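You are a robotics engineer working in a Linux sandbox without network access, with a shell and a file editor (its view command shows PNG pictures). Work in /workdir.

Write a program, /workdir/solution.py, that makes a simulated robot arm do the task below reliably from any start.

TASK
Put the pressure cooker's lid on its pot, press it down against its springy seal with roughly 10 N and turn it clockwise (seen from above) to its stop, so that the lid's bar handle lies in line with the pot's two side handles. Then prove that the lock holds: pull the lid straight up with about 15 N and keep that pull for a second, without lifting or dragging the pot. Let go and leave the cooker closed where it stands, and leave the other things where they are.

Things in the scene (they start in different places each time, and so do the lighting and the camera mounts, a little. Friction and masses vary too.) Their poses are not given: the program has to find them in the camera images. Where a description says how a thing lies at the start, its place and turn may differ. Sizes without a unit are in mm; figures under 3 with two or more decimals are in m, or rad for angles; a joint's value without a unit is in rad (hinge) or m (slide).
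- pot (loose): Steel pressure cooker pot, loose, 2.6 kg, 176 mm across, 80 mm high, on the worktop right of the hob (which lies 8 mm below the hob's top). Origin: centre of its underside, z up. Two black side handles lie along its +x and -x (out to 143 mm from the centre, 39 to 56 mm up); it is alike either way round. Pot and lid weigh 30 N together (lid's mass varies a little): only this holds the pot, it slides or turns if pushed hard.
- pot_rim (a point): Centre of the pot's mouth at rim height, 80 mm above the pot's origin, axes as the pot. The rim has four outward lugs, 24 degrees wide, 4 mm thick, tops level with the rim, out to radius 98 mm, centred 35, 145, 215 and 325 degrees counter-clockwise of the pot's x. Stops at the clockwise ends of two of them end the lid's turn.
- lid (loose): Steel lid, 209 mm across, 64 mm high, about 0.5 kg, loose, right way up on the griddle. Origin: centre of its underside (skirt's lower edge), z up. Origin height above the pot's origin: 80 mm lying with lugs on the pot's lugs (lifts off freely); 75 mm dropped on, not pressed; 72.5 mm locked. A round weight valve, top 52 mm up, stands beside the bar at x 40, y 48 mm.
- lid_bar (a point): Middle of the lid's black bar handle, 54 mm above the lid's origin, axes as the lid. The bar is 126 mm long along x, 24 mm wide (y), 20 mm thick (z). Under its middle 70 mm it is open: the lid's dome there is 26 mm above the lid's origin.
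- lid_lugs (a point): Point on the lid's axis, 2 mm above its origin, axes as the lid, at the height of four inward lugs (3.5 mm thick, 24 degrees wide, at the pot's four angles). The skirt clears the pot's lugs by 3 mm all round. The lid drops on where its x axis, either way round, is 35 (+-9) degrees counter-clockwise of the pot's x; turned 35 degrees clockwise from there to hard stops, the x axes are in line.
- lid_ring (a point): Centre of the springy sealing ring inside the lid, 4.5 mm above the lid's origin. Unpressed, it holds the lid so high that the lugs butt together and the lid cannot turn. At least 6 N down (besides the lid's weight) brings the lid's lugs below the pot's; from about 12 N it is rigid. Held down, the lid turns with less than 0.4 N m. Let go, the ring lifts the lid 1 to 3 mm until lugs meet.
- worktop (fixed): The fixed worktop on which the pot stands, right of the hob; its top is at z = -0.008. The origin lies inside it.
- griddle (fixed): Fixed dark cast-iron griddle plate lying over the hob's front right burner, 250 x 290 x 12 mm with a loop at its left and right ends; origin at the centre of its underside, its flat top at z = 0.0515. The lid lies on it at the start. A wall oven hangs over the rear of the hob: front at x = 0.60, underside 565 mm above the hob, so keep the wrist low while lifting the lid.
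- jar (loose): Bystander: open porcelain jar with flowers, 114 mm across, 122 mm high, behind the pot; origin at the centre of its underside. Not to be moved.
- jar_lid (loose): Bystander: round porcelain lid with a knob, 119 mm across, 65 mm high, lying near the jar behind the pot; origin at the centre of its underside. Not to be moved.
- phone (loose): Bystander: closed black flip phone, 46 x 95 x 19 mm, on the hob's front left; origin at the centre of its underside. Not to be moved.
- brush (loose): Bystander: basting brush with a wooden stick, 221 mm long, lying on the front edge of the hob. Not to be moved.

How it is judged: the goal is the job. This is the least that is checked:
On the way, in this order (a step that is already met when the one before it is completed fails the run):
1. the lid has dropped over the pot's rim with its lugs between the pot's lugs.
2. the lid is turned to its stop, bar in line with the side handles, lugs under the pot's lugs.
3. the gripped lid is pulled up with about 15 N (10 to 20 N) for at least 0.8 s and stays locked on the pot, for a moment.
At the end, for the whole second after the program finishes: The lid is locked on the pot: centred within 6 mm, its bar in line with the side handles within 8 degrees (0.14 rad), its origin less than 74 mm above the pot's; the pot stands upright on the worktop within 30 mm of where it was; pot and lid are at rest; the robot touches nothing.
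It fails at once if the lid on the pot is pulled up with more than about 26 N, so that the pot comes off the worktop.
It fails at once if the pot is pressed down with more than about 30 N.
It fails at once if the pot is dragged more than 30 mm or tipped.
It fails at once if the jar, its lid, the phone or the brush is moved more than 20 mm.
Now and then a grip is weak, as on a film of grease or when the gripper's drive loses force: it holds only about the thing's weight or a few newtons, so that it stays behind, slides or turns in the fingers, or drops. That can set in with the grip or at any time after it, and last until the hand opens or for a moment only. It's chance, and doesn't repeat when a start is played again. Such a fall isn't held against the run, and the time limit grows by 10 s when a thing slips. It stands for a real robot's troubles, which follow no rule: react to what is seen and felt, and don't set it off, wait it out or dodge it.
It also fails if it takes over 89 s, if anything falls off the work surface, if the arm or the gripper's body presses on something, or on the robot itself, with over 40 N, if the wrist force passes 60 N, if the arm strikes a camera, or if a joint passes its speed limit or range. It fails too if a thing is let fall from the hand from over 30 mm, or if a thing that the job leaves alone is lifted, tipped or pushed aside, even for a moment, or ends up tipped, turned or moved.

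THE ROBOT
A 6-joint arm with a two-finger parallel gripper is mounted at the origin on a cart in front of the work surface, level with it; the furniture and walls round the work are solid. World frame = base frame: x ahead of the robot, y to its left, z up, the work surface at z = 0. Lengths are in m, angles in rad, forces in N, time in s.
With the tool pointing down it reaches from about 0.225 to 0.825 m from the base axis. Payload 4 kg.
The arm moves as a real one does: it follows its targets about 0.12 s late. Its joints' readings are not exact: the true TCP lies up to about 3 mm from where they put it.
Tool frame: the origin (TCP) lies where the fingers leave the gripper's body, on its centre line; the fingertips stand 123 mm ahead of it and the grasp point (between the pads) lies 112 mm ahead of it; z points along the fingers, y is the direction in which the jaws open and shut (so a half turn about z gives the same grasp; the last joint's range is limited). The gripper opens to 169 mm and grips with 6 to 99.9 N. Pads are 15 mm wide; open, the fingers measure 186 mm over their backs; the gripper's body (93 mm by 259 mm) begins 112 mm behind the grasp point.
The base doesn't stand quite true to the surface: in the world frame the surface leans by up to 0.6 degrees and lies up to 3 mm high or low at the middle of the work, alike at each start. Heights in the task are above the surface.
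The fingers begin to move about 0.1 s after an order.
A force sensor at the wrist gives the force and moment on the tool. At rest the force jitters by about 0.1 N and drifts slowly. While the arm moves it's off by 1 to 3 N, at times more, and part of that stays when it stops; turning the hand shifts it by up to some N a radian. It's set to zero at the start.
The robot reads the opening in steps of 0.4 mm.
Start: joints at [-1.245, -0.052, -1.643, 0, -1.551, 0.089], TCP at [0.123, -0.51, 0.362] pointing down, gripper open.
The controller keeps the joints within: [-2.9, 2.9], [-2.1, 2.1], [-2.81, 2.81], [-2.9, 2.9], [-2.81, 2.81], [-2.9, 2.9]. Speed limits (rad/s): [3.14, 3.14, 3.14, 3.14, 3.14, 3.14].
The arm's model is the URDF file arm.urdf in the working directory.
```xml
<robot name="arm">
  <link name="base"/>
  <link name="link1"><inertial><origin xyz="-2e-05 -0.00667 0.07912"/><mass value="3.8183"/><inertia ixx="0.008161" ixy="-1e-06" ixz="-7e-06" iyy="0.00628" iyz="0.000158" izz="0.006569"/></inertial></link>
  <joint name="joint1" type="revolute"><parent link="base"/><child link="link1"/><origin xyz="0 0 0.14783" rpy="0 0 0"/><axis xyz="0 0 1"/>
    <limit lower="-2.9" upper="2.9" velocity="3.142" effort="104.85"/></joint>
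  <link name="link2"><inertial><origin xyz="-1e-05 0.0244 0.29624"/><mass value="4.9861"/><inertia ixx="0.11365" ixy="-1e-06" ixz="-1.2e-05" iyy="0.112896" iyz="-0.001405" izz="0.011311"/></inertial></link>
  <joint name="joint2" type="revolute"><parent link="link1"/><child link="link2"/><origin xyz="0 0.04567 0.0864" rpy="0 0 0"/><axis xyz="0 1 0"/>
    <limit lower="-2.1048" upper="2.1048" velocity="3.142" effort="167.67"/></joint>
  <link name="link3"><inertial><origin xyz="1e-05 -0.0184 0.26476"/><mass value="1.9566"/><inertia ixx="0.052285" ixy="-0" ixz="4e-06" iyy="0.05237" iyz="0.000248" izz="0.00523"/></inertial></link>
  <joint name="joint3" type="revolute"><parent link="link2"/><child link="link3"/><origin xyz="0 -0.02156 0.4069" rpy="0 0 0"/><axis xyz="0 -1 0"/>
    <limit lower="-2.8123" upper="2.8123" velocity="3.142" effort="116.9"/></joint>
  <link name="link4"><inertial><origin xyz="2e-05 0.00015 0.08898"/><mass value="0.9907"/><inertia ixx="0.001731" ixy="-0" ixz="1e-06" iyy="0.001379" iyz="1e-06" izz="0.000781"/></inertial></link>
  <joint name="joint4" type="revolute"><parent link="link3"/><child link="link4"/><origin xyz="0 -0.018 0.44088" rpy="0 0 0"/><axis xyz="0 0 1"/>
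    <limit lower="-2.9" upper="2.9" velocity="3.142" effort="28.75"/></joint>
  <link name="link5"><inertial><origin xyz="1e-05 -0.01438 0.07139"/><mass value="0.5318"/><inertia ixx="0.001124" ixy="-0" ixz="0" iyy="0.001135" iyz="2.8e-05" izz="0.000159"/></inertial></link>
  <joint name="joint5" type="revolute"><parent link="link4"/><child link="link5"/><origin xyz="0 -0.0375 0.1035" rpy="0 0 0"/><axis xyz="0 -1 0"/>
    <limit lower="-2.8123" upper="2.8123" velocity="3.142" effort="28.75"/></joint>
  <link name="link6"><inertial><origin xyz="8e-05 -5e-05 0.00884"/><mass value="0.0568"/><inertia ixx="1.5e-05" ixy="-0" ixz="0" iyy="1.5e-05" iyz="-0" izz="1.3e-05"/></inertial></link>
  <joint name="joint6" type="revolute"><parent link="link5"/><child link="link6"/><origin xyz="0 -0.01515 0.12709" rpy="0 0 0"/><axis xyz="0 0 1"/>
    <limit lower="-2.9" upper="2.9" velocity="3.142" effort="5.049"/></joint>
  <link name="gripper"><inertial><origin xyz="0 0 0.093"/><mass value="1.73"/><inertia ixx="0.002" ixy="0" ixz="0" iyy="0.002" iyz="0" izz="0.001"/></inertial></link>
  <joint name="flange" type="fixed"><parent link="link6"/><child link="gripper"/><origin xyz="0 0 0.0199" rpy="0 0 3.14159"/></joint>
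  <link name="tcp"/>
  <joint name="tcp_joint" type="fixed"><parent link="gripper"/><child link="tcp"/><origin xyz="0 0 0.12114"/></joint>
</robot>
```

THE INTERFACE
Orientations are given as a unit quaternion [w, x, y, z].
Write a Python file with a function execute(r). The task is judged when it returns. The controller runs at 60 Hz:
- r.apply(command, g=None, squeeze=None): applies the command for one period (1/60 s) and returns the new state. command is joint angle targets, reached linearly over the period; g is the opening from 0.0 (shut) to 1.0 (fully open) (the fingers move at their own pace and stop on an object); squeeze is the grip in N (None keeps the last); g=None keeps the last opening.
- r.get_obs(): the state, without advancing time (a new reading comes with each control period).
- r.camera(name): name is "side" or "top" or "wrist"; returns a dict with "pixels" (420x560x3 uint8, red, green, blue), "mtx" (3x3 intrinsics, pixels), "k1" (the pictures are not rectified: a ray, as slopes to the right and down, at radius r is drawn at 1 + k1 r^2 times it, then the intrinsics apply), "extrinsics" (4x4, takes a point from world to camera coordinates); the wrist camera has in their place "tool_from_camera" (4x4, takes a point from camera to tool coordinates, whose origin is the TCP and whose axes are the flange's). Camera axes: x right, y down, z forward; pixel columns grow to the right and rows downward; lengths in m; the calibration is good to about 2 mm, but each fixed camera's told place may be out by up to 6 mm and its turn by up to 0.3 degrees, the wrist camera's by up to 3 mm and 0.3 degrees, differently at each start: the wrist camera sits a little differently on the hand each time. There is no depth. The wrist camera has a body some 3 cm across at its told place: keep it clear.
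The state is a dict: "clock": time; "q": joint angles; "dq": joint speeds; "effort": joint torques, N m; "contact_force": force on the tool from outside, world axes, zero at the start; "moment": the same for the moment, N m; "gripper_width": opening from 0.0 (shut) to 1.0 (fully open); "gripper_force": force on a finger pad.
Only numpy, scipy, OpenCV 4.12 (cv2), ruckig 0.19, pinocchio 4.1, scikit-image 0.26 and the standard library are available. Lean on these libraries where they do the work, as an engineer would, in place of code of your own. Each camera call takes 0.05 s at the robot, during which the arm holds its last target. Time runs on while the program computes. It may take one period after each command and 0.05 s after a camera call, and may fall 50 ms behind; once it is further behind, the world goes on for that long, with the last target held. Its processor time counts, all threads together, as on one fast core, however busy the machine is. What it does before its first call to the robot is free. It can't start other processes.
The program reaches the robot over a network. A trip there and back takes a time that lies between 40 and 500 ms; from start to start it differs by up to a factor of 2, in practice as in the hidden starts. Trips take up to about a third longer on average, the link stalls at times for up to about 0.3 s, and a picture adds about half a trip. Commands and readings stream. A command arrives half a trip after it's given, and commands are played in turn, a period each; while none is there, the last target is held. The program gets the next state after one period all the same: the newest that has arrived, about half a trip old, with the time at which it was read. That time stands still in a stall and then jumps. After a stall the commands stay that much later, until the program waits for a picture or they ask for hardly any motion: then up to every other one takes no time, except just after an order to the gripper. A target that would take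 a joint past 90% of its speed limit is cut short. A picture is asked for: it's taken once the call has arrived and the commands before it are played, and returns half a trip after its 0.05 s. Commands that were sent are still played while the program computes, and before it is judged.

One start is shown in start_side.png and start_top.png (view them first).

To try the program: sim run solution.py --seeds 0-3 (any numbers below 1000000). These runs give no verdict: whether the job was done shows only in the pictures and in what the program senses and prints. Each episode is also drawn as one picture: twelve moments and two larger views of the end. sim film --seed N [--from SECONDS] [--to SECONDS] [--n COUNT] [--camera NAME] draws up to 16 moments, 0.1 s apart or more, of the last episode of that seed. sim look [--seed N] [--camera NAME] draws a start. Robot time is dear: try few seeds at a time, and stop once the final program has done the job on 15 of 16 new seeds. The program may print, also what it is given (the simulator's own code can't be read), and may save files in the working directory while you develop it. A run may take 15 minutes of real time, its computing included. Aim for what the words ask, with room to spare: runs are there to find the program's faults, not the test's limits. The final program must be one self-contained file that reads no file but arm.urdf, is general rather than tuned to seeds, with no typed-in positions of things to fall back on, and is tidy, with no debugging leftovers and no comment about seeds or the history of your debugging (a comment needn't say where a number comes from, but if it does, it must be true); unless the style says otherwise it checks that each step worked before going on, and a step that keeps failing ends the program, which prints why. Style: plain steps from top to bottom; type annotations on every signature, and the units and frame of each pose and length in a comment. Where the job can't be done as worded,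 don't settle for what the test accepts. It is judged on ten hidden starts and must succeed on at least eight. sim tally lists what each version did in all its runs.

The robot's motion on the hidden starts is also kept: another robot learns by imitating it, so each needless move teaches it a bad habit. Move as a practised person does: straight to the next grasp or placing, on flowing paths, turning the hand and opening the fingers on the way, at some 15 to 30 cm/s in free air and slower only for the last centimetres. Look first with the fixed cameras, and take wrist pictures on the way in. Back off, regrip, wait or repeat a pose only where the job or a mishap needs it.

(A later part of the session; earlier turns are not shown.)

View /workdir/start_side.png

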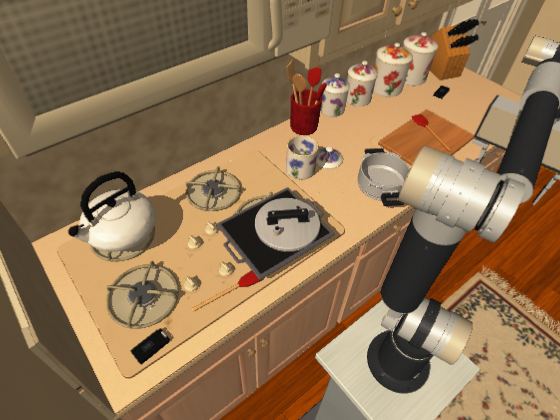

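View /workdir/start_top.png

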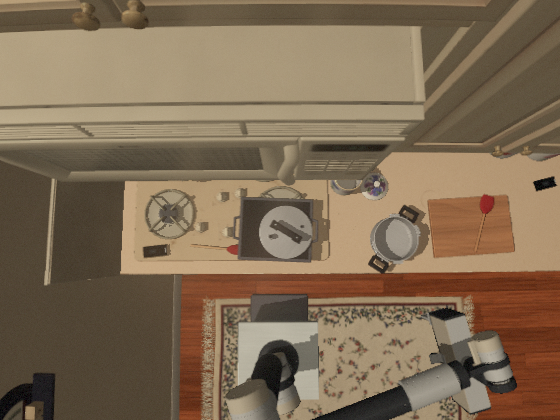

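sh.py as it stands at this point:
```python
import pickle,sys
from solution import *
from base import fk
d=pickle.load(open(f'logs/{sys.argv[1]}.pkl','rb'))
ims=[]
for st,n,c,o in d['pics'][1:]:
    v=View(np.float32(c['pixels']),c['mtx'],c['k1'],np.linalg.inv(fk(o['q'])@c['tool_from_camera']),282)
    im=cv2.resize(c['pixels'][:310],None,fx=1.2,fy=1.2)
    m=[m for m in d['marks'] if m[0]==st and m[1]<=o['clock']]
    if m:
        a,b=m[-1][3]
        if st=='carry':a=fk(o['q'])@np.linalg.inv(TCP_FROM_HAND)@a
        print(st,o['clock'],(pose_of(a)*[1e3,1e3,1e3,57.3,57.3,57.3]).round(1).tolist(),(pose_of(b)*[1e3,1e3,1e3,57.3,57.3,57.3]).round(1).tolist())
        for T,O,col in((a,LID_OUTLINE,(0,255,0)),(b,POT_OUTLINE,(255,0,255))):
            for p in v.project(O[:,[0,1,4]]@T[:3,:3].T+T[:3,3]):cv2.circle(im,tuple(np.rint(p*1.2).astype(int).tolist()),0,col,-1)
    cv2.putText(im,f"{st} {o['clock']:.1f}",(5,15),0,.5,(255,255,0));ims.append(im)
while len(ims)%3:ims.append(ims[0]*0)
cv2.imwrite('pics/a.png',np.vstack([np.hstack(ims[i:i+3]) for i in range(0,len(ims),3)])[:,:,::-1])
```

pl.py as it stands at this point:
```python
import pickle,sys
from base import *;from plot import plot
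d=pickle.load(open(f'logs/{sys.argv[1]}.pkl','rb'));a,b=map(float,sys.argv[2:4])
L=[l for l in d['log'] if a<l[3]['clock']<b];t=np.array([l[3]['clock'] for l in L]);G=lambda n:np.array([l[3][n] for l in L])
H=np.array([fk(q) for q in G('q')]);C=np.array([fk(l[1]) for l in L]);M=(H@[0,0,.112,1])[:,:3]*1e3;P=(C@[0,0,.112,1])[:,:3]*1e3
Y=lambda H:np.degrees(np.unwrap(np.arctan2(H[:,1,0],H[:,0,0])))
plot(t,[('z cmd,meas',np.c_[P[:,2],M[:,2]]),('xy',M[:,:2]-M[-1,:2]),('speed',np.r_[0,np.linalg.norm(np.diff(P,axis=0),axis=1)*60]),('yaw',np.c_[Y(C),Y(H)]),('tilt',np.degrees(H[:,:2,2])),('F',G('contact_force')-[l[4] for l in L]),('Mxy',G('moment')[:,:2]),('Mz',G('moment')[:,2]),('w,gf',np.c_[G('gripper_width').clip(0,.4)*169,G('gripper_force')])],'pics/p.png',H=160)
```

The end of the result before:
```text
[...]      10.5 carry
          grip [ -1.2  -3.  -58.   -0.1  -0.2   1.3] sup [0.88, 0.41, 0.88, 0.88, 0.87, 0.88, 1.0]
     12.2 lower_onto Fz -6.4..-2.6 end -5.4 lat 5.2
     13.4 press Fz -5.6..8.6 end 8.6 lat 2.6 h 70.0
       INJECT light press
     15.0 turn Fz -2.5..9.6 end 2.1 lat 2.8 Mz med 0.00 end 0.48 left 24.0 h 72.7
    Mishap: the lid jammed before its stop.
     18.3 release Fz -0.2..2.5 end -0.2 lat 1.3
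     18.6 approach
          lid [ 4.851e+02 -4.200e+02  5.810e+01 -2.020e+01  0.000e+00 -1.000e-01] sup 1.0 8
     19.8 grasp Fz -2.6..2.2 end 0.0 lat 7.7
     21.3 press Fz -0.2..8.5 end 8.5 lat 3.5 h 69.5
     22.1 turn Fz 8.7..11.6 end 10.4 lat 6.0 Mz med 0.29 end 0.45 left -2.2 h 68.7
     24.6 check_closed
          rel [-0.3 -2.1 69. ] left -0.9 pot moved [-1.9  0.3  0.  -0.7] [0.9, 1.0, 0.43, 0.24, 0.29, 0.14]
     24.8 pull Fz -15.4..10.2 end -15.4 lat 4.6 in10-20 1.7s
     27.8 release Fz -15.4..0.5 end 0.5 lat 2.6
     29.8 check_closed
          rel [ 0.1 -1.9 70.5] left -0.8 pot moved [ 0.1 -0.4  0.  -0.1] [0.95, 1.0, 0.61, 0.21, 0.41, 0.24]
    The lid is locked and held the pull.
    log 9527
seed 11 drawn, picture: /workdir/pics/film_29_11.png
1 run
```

```bash
cd /workdir; sed -i 's/    if m:$/    if m and len(m[-1][3])==2:/' sh.py; python3 sh.py 5261; python3 pl.py 5261 5 12; cp pics/p.png pics/p0.png;  python3 pl.py 4318 13 22; cp pics/p.png pics/p1.png; python3 pl.py 9527 9 25
```

View /workdir/pics/a.png

View /workdir/pics/p0.png

View /workdir/pics/p1.png

View /workdir/pics/p.png

```text
approach 4.1083 [495.7, -24.1, 46.4, 67.9, 0.4, -0.3] [479.9, -332.3, -13.1, -7.7, 0.0, 0.0]
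```

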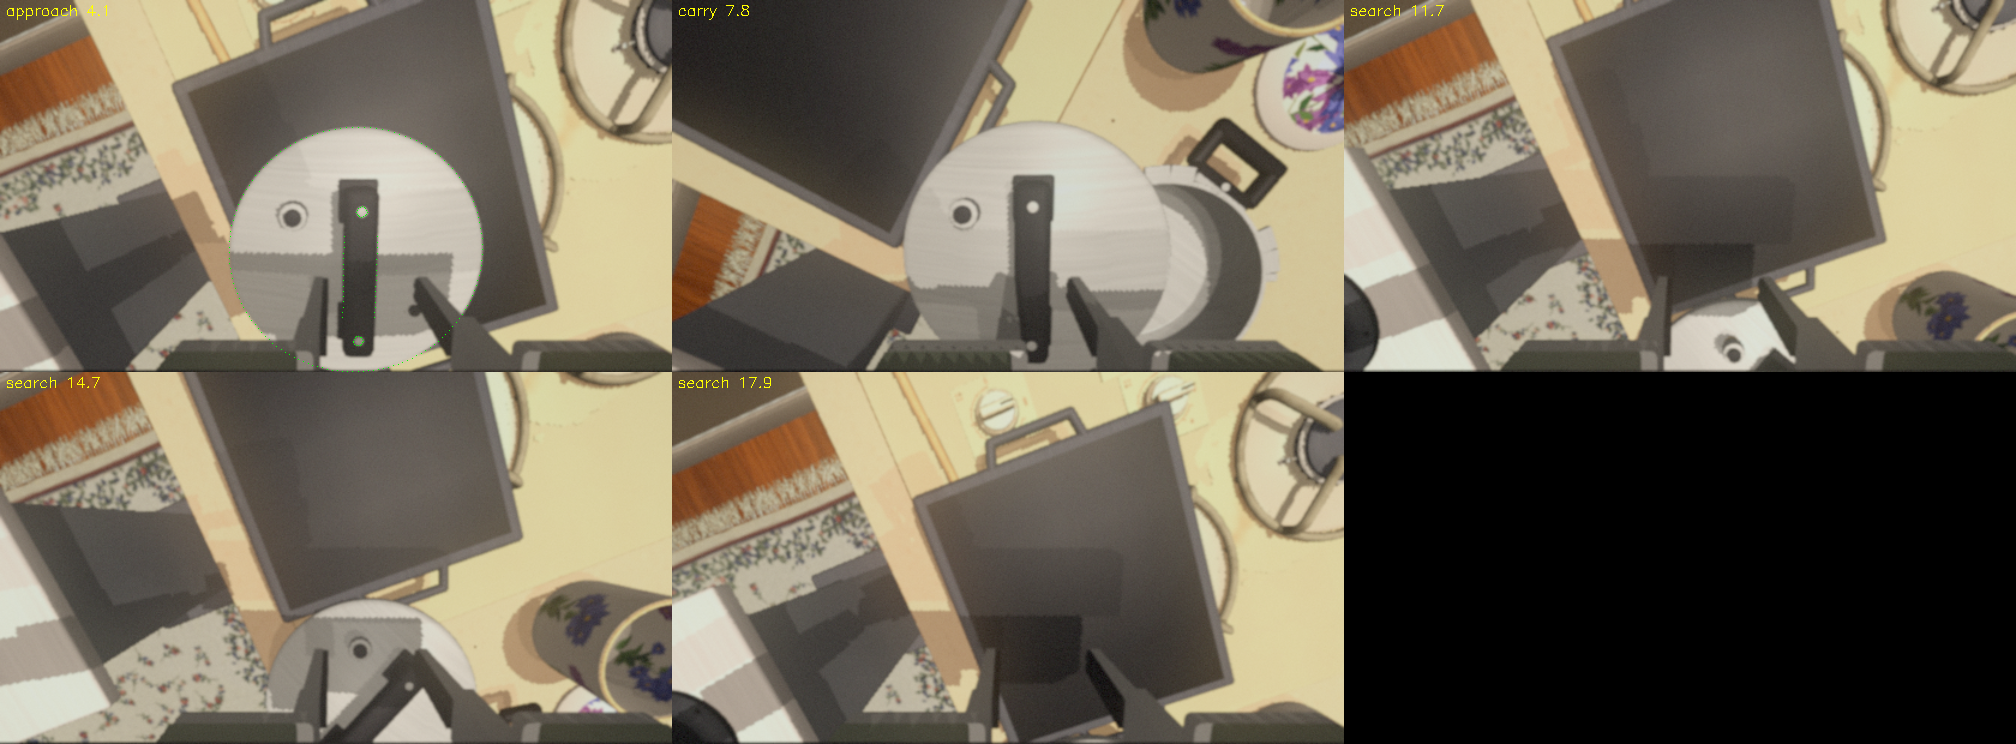

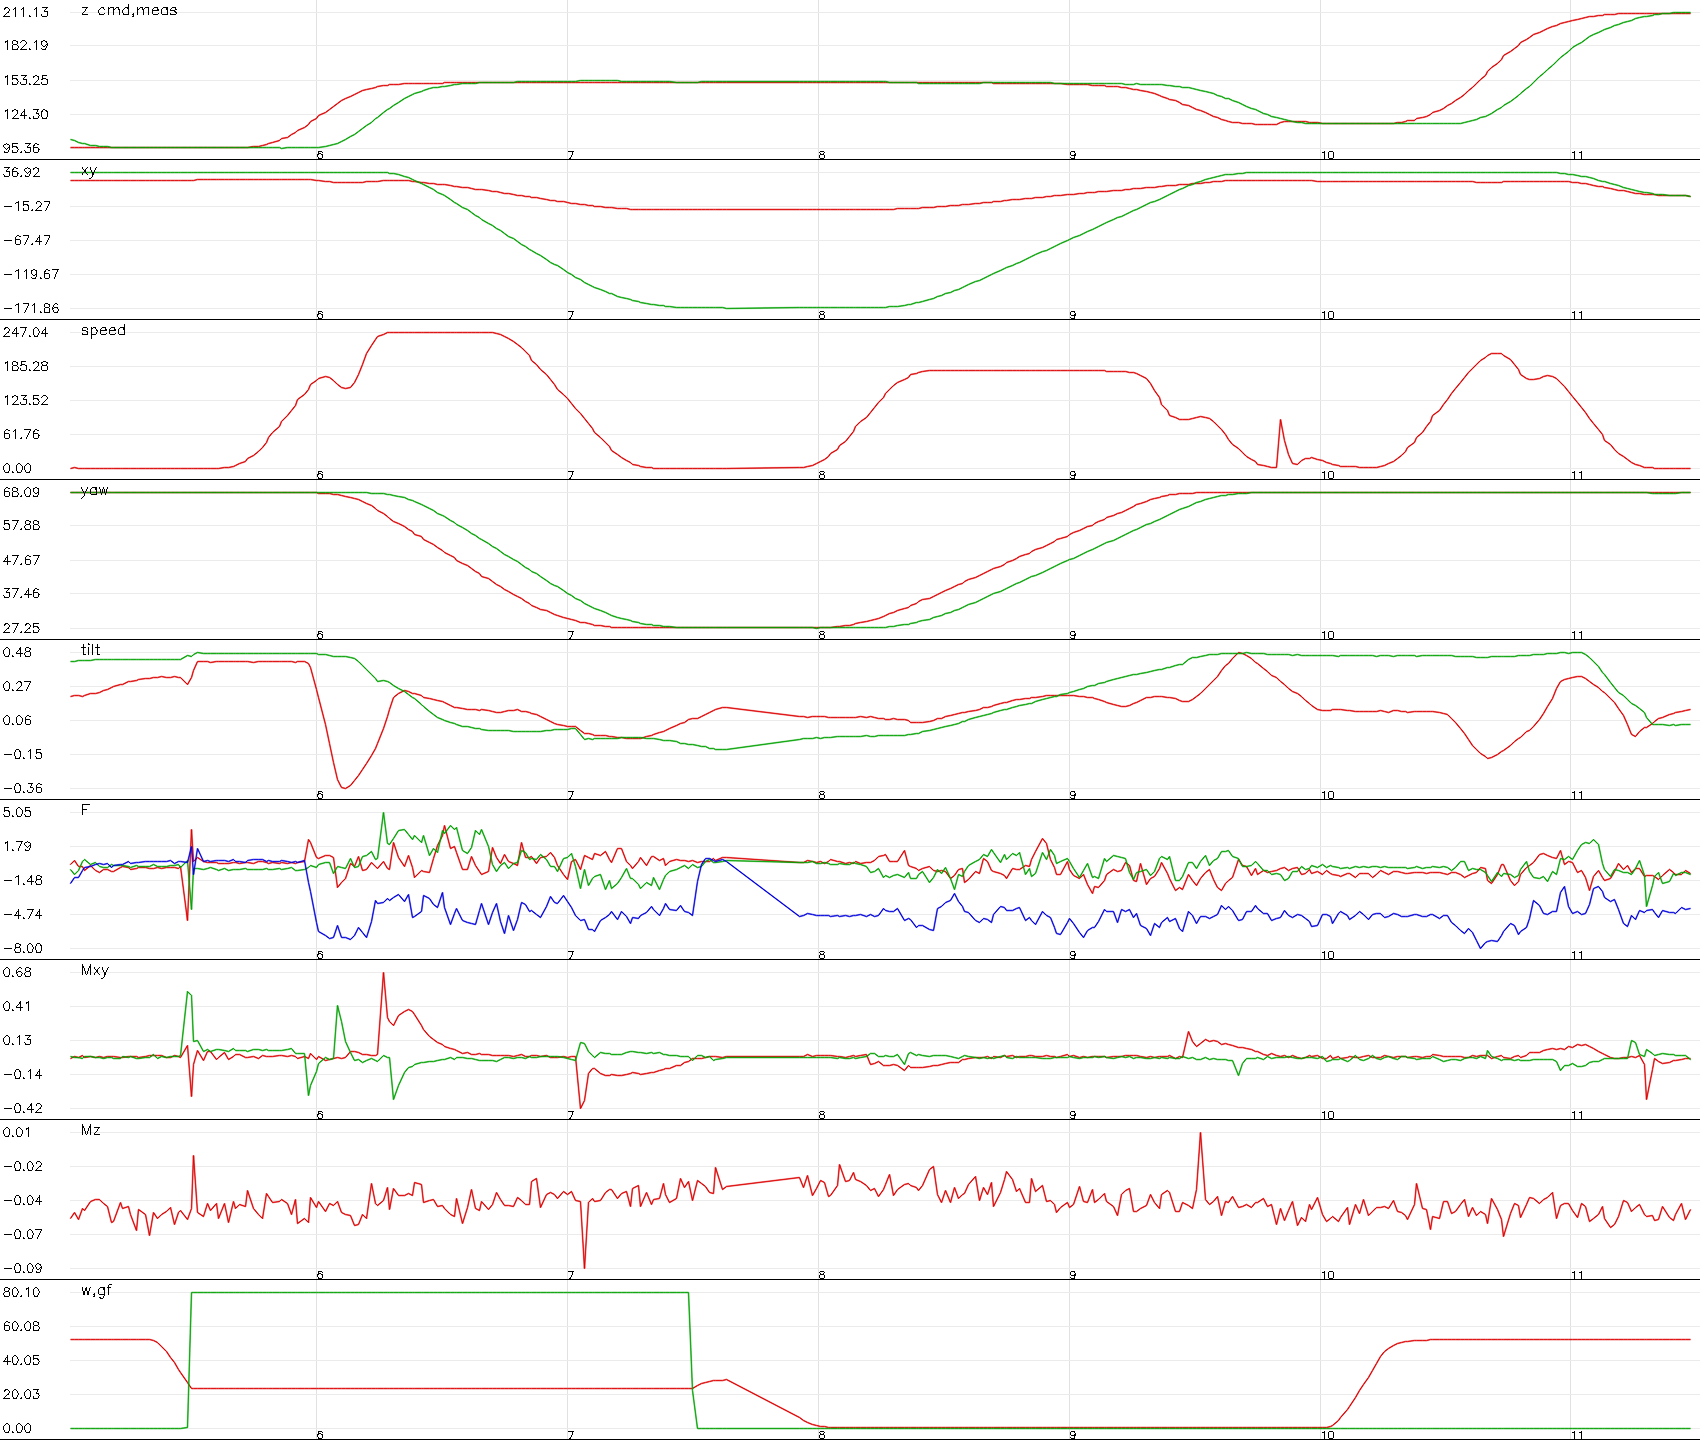

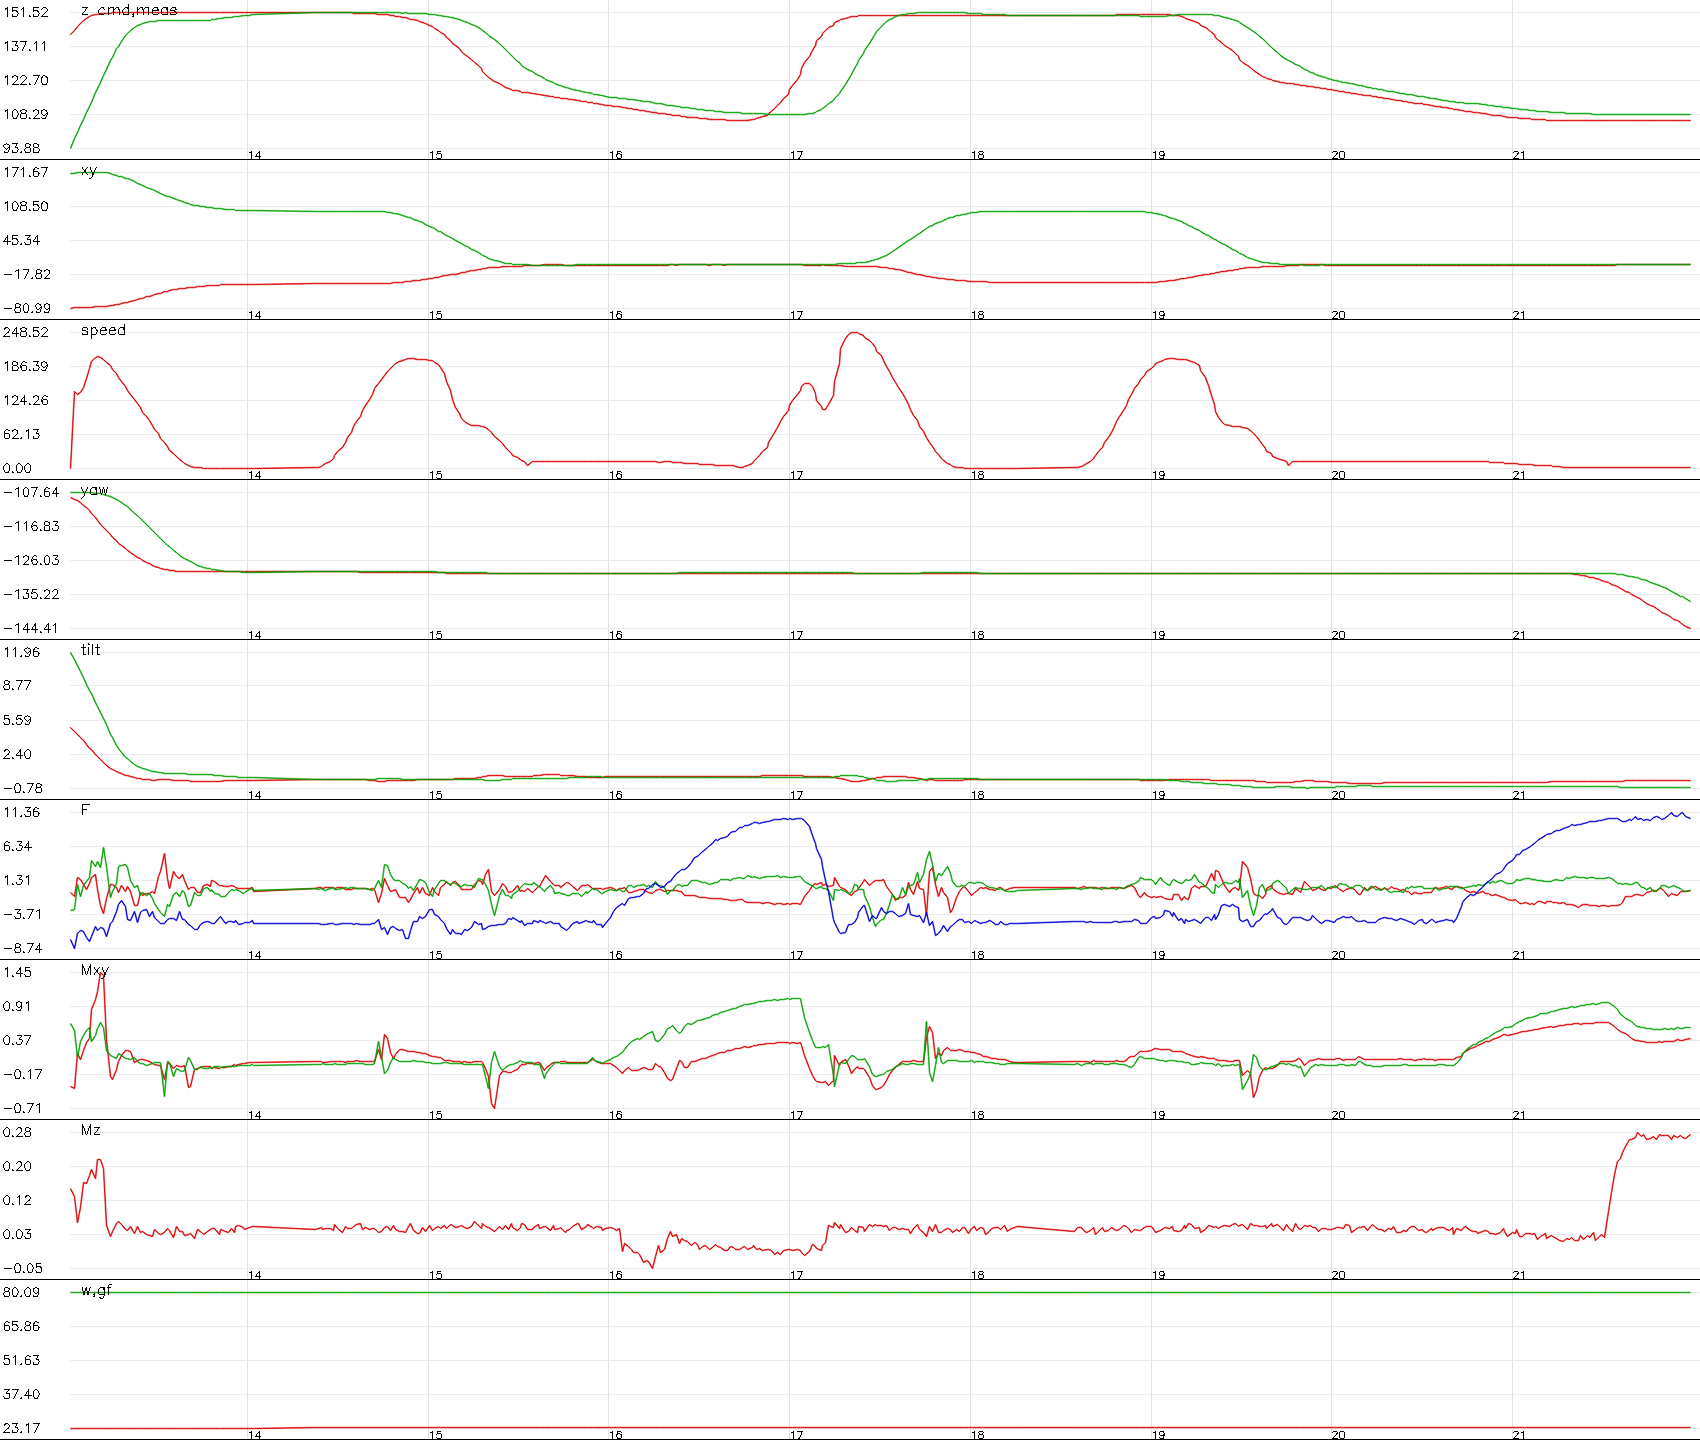

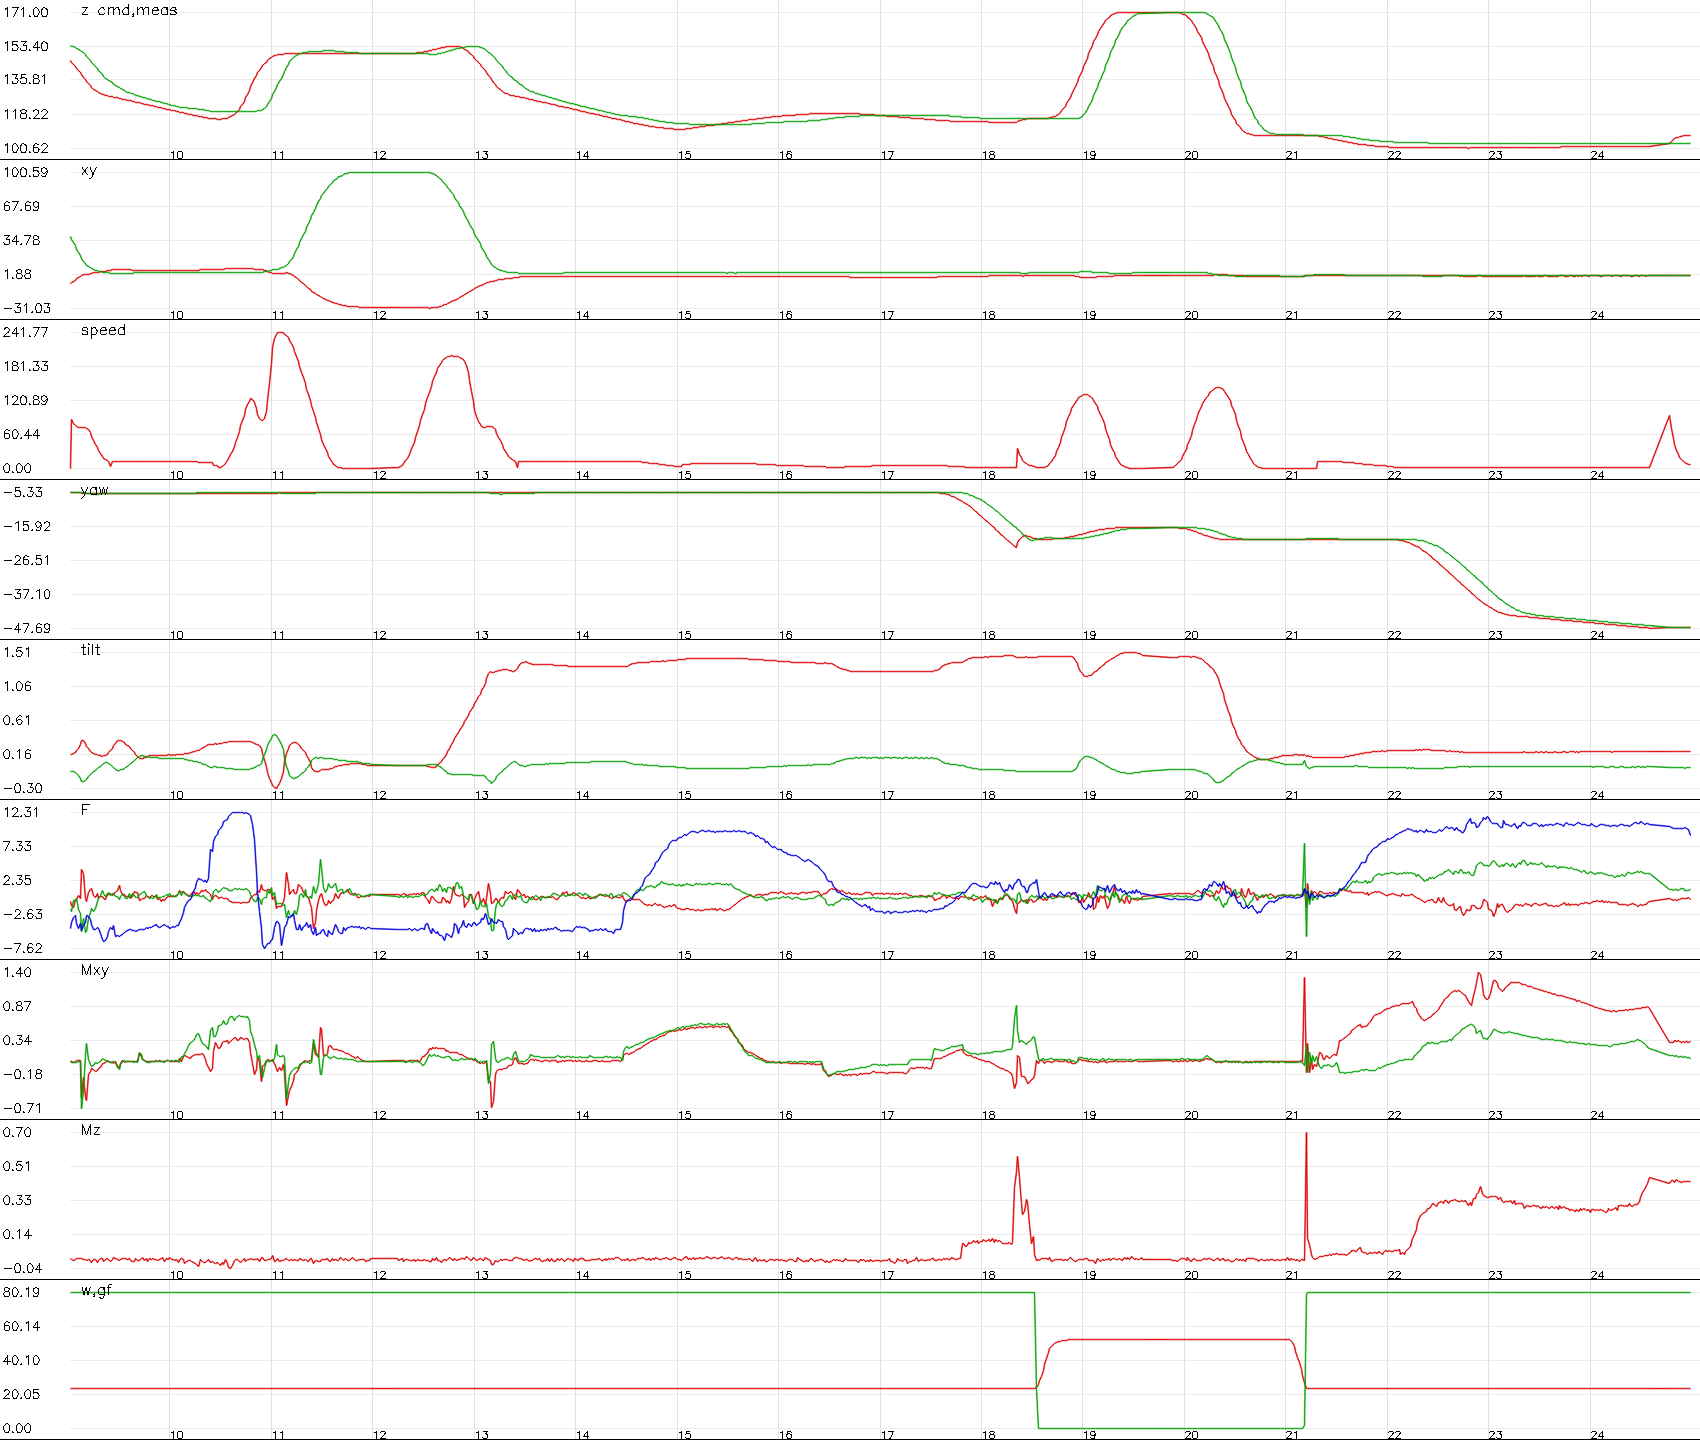

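```bash
cd /workdir; python3 sh.py 4318
```

View /workdir/pics/a.png

```text
approach 3.9417 [499.0, 6.4, 46.7, 81.0, 0.5, 0.2] [490.6, -369.5, -12.8, 15.8, -0.0, 0.0]
approach 8.7833 [427.7, -186.9, 22.1, 72.5, 18.3, -8.9] [490.6, -369.5, -12.8, 15.8, -0.0, 0.0]
search 10.0417 [427.7, -186.9, 22.1, 72.5, 18.3, -8.9] [490.6, -369.5, -12.8, 15.8, -0.0, 0.0]
carry 14.2833 [458.2, -270.0, 103.8, -129.2, -0.2, 0.3] [492.9, -369.1, -14.0, 15.4, 0.0, 0.0]
carry 18.5 [461.0, -269.8, 98.5, -129.8, 0.6, -0.3] [492.7, -368.8, -14.2, 15.2, 0.0, 0.0]
check_closed 23.5917 [494.4, -367.9, 55.6, -164.6, 0.5, -0.3] [493.3, -368.6, -14.2, 15.6, -0.0, 0.0]
check_closed 28.8083 [495.3, -368.0, 57.0, -164.5, 0.7, -0.2] [494.1, -368.4, -14.2, 15.6, -0.0, 0.0]
```

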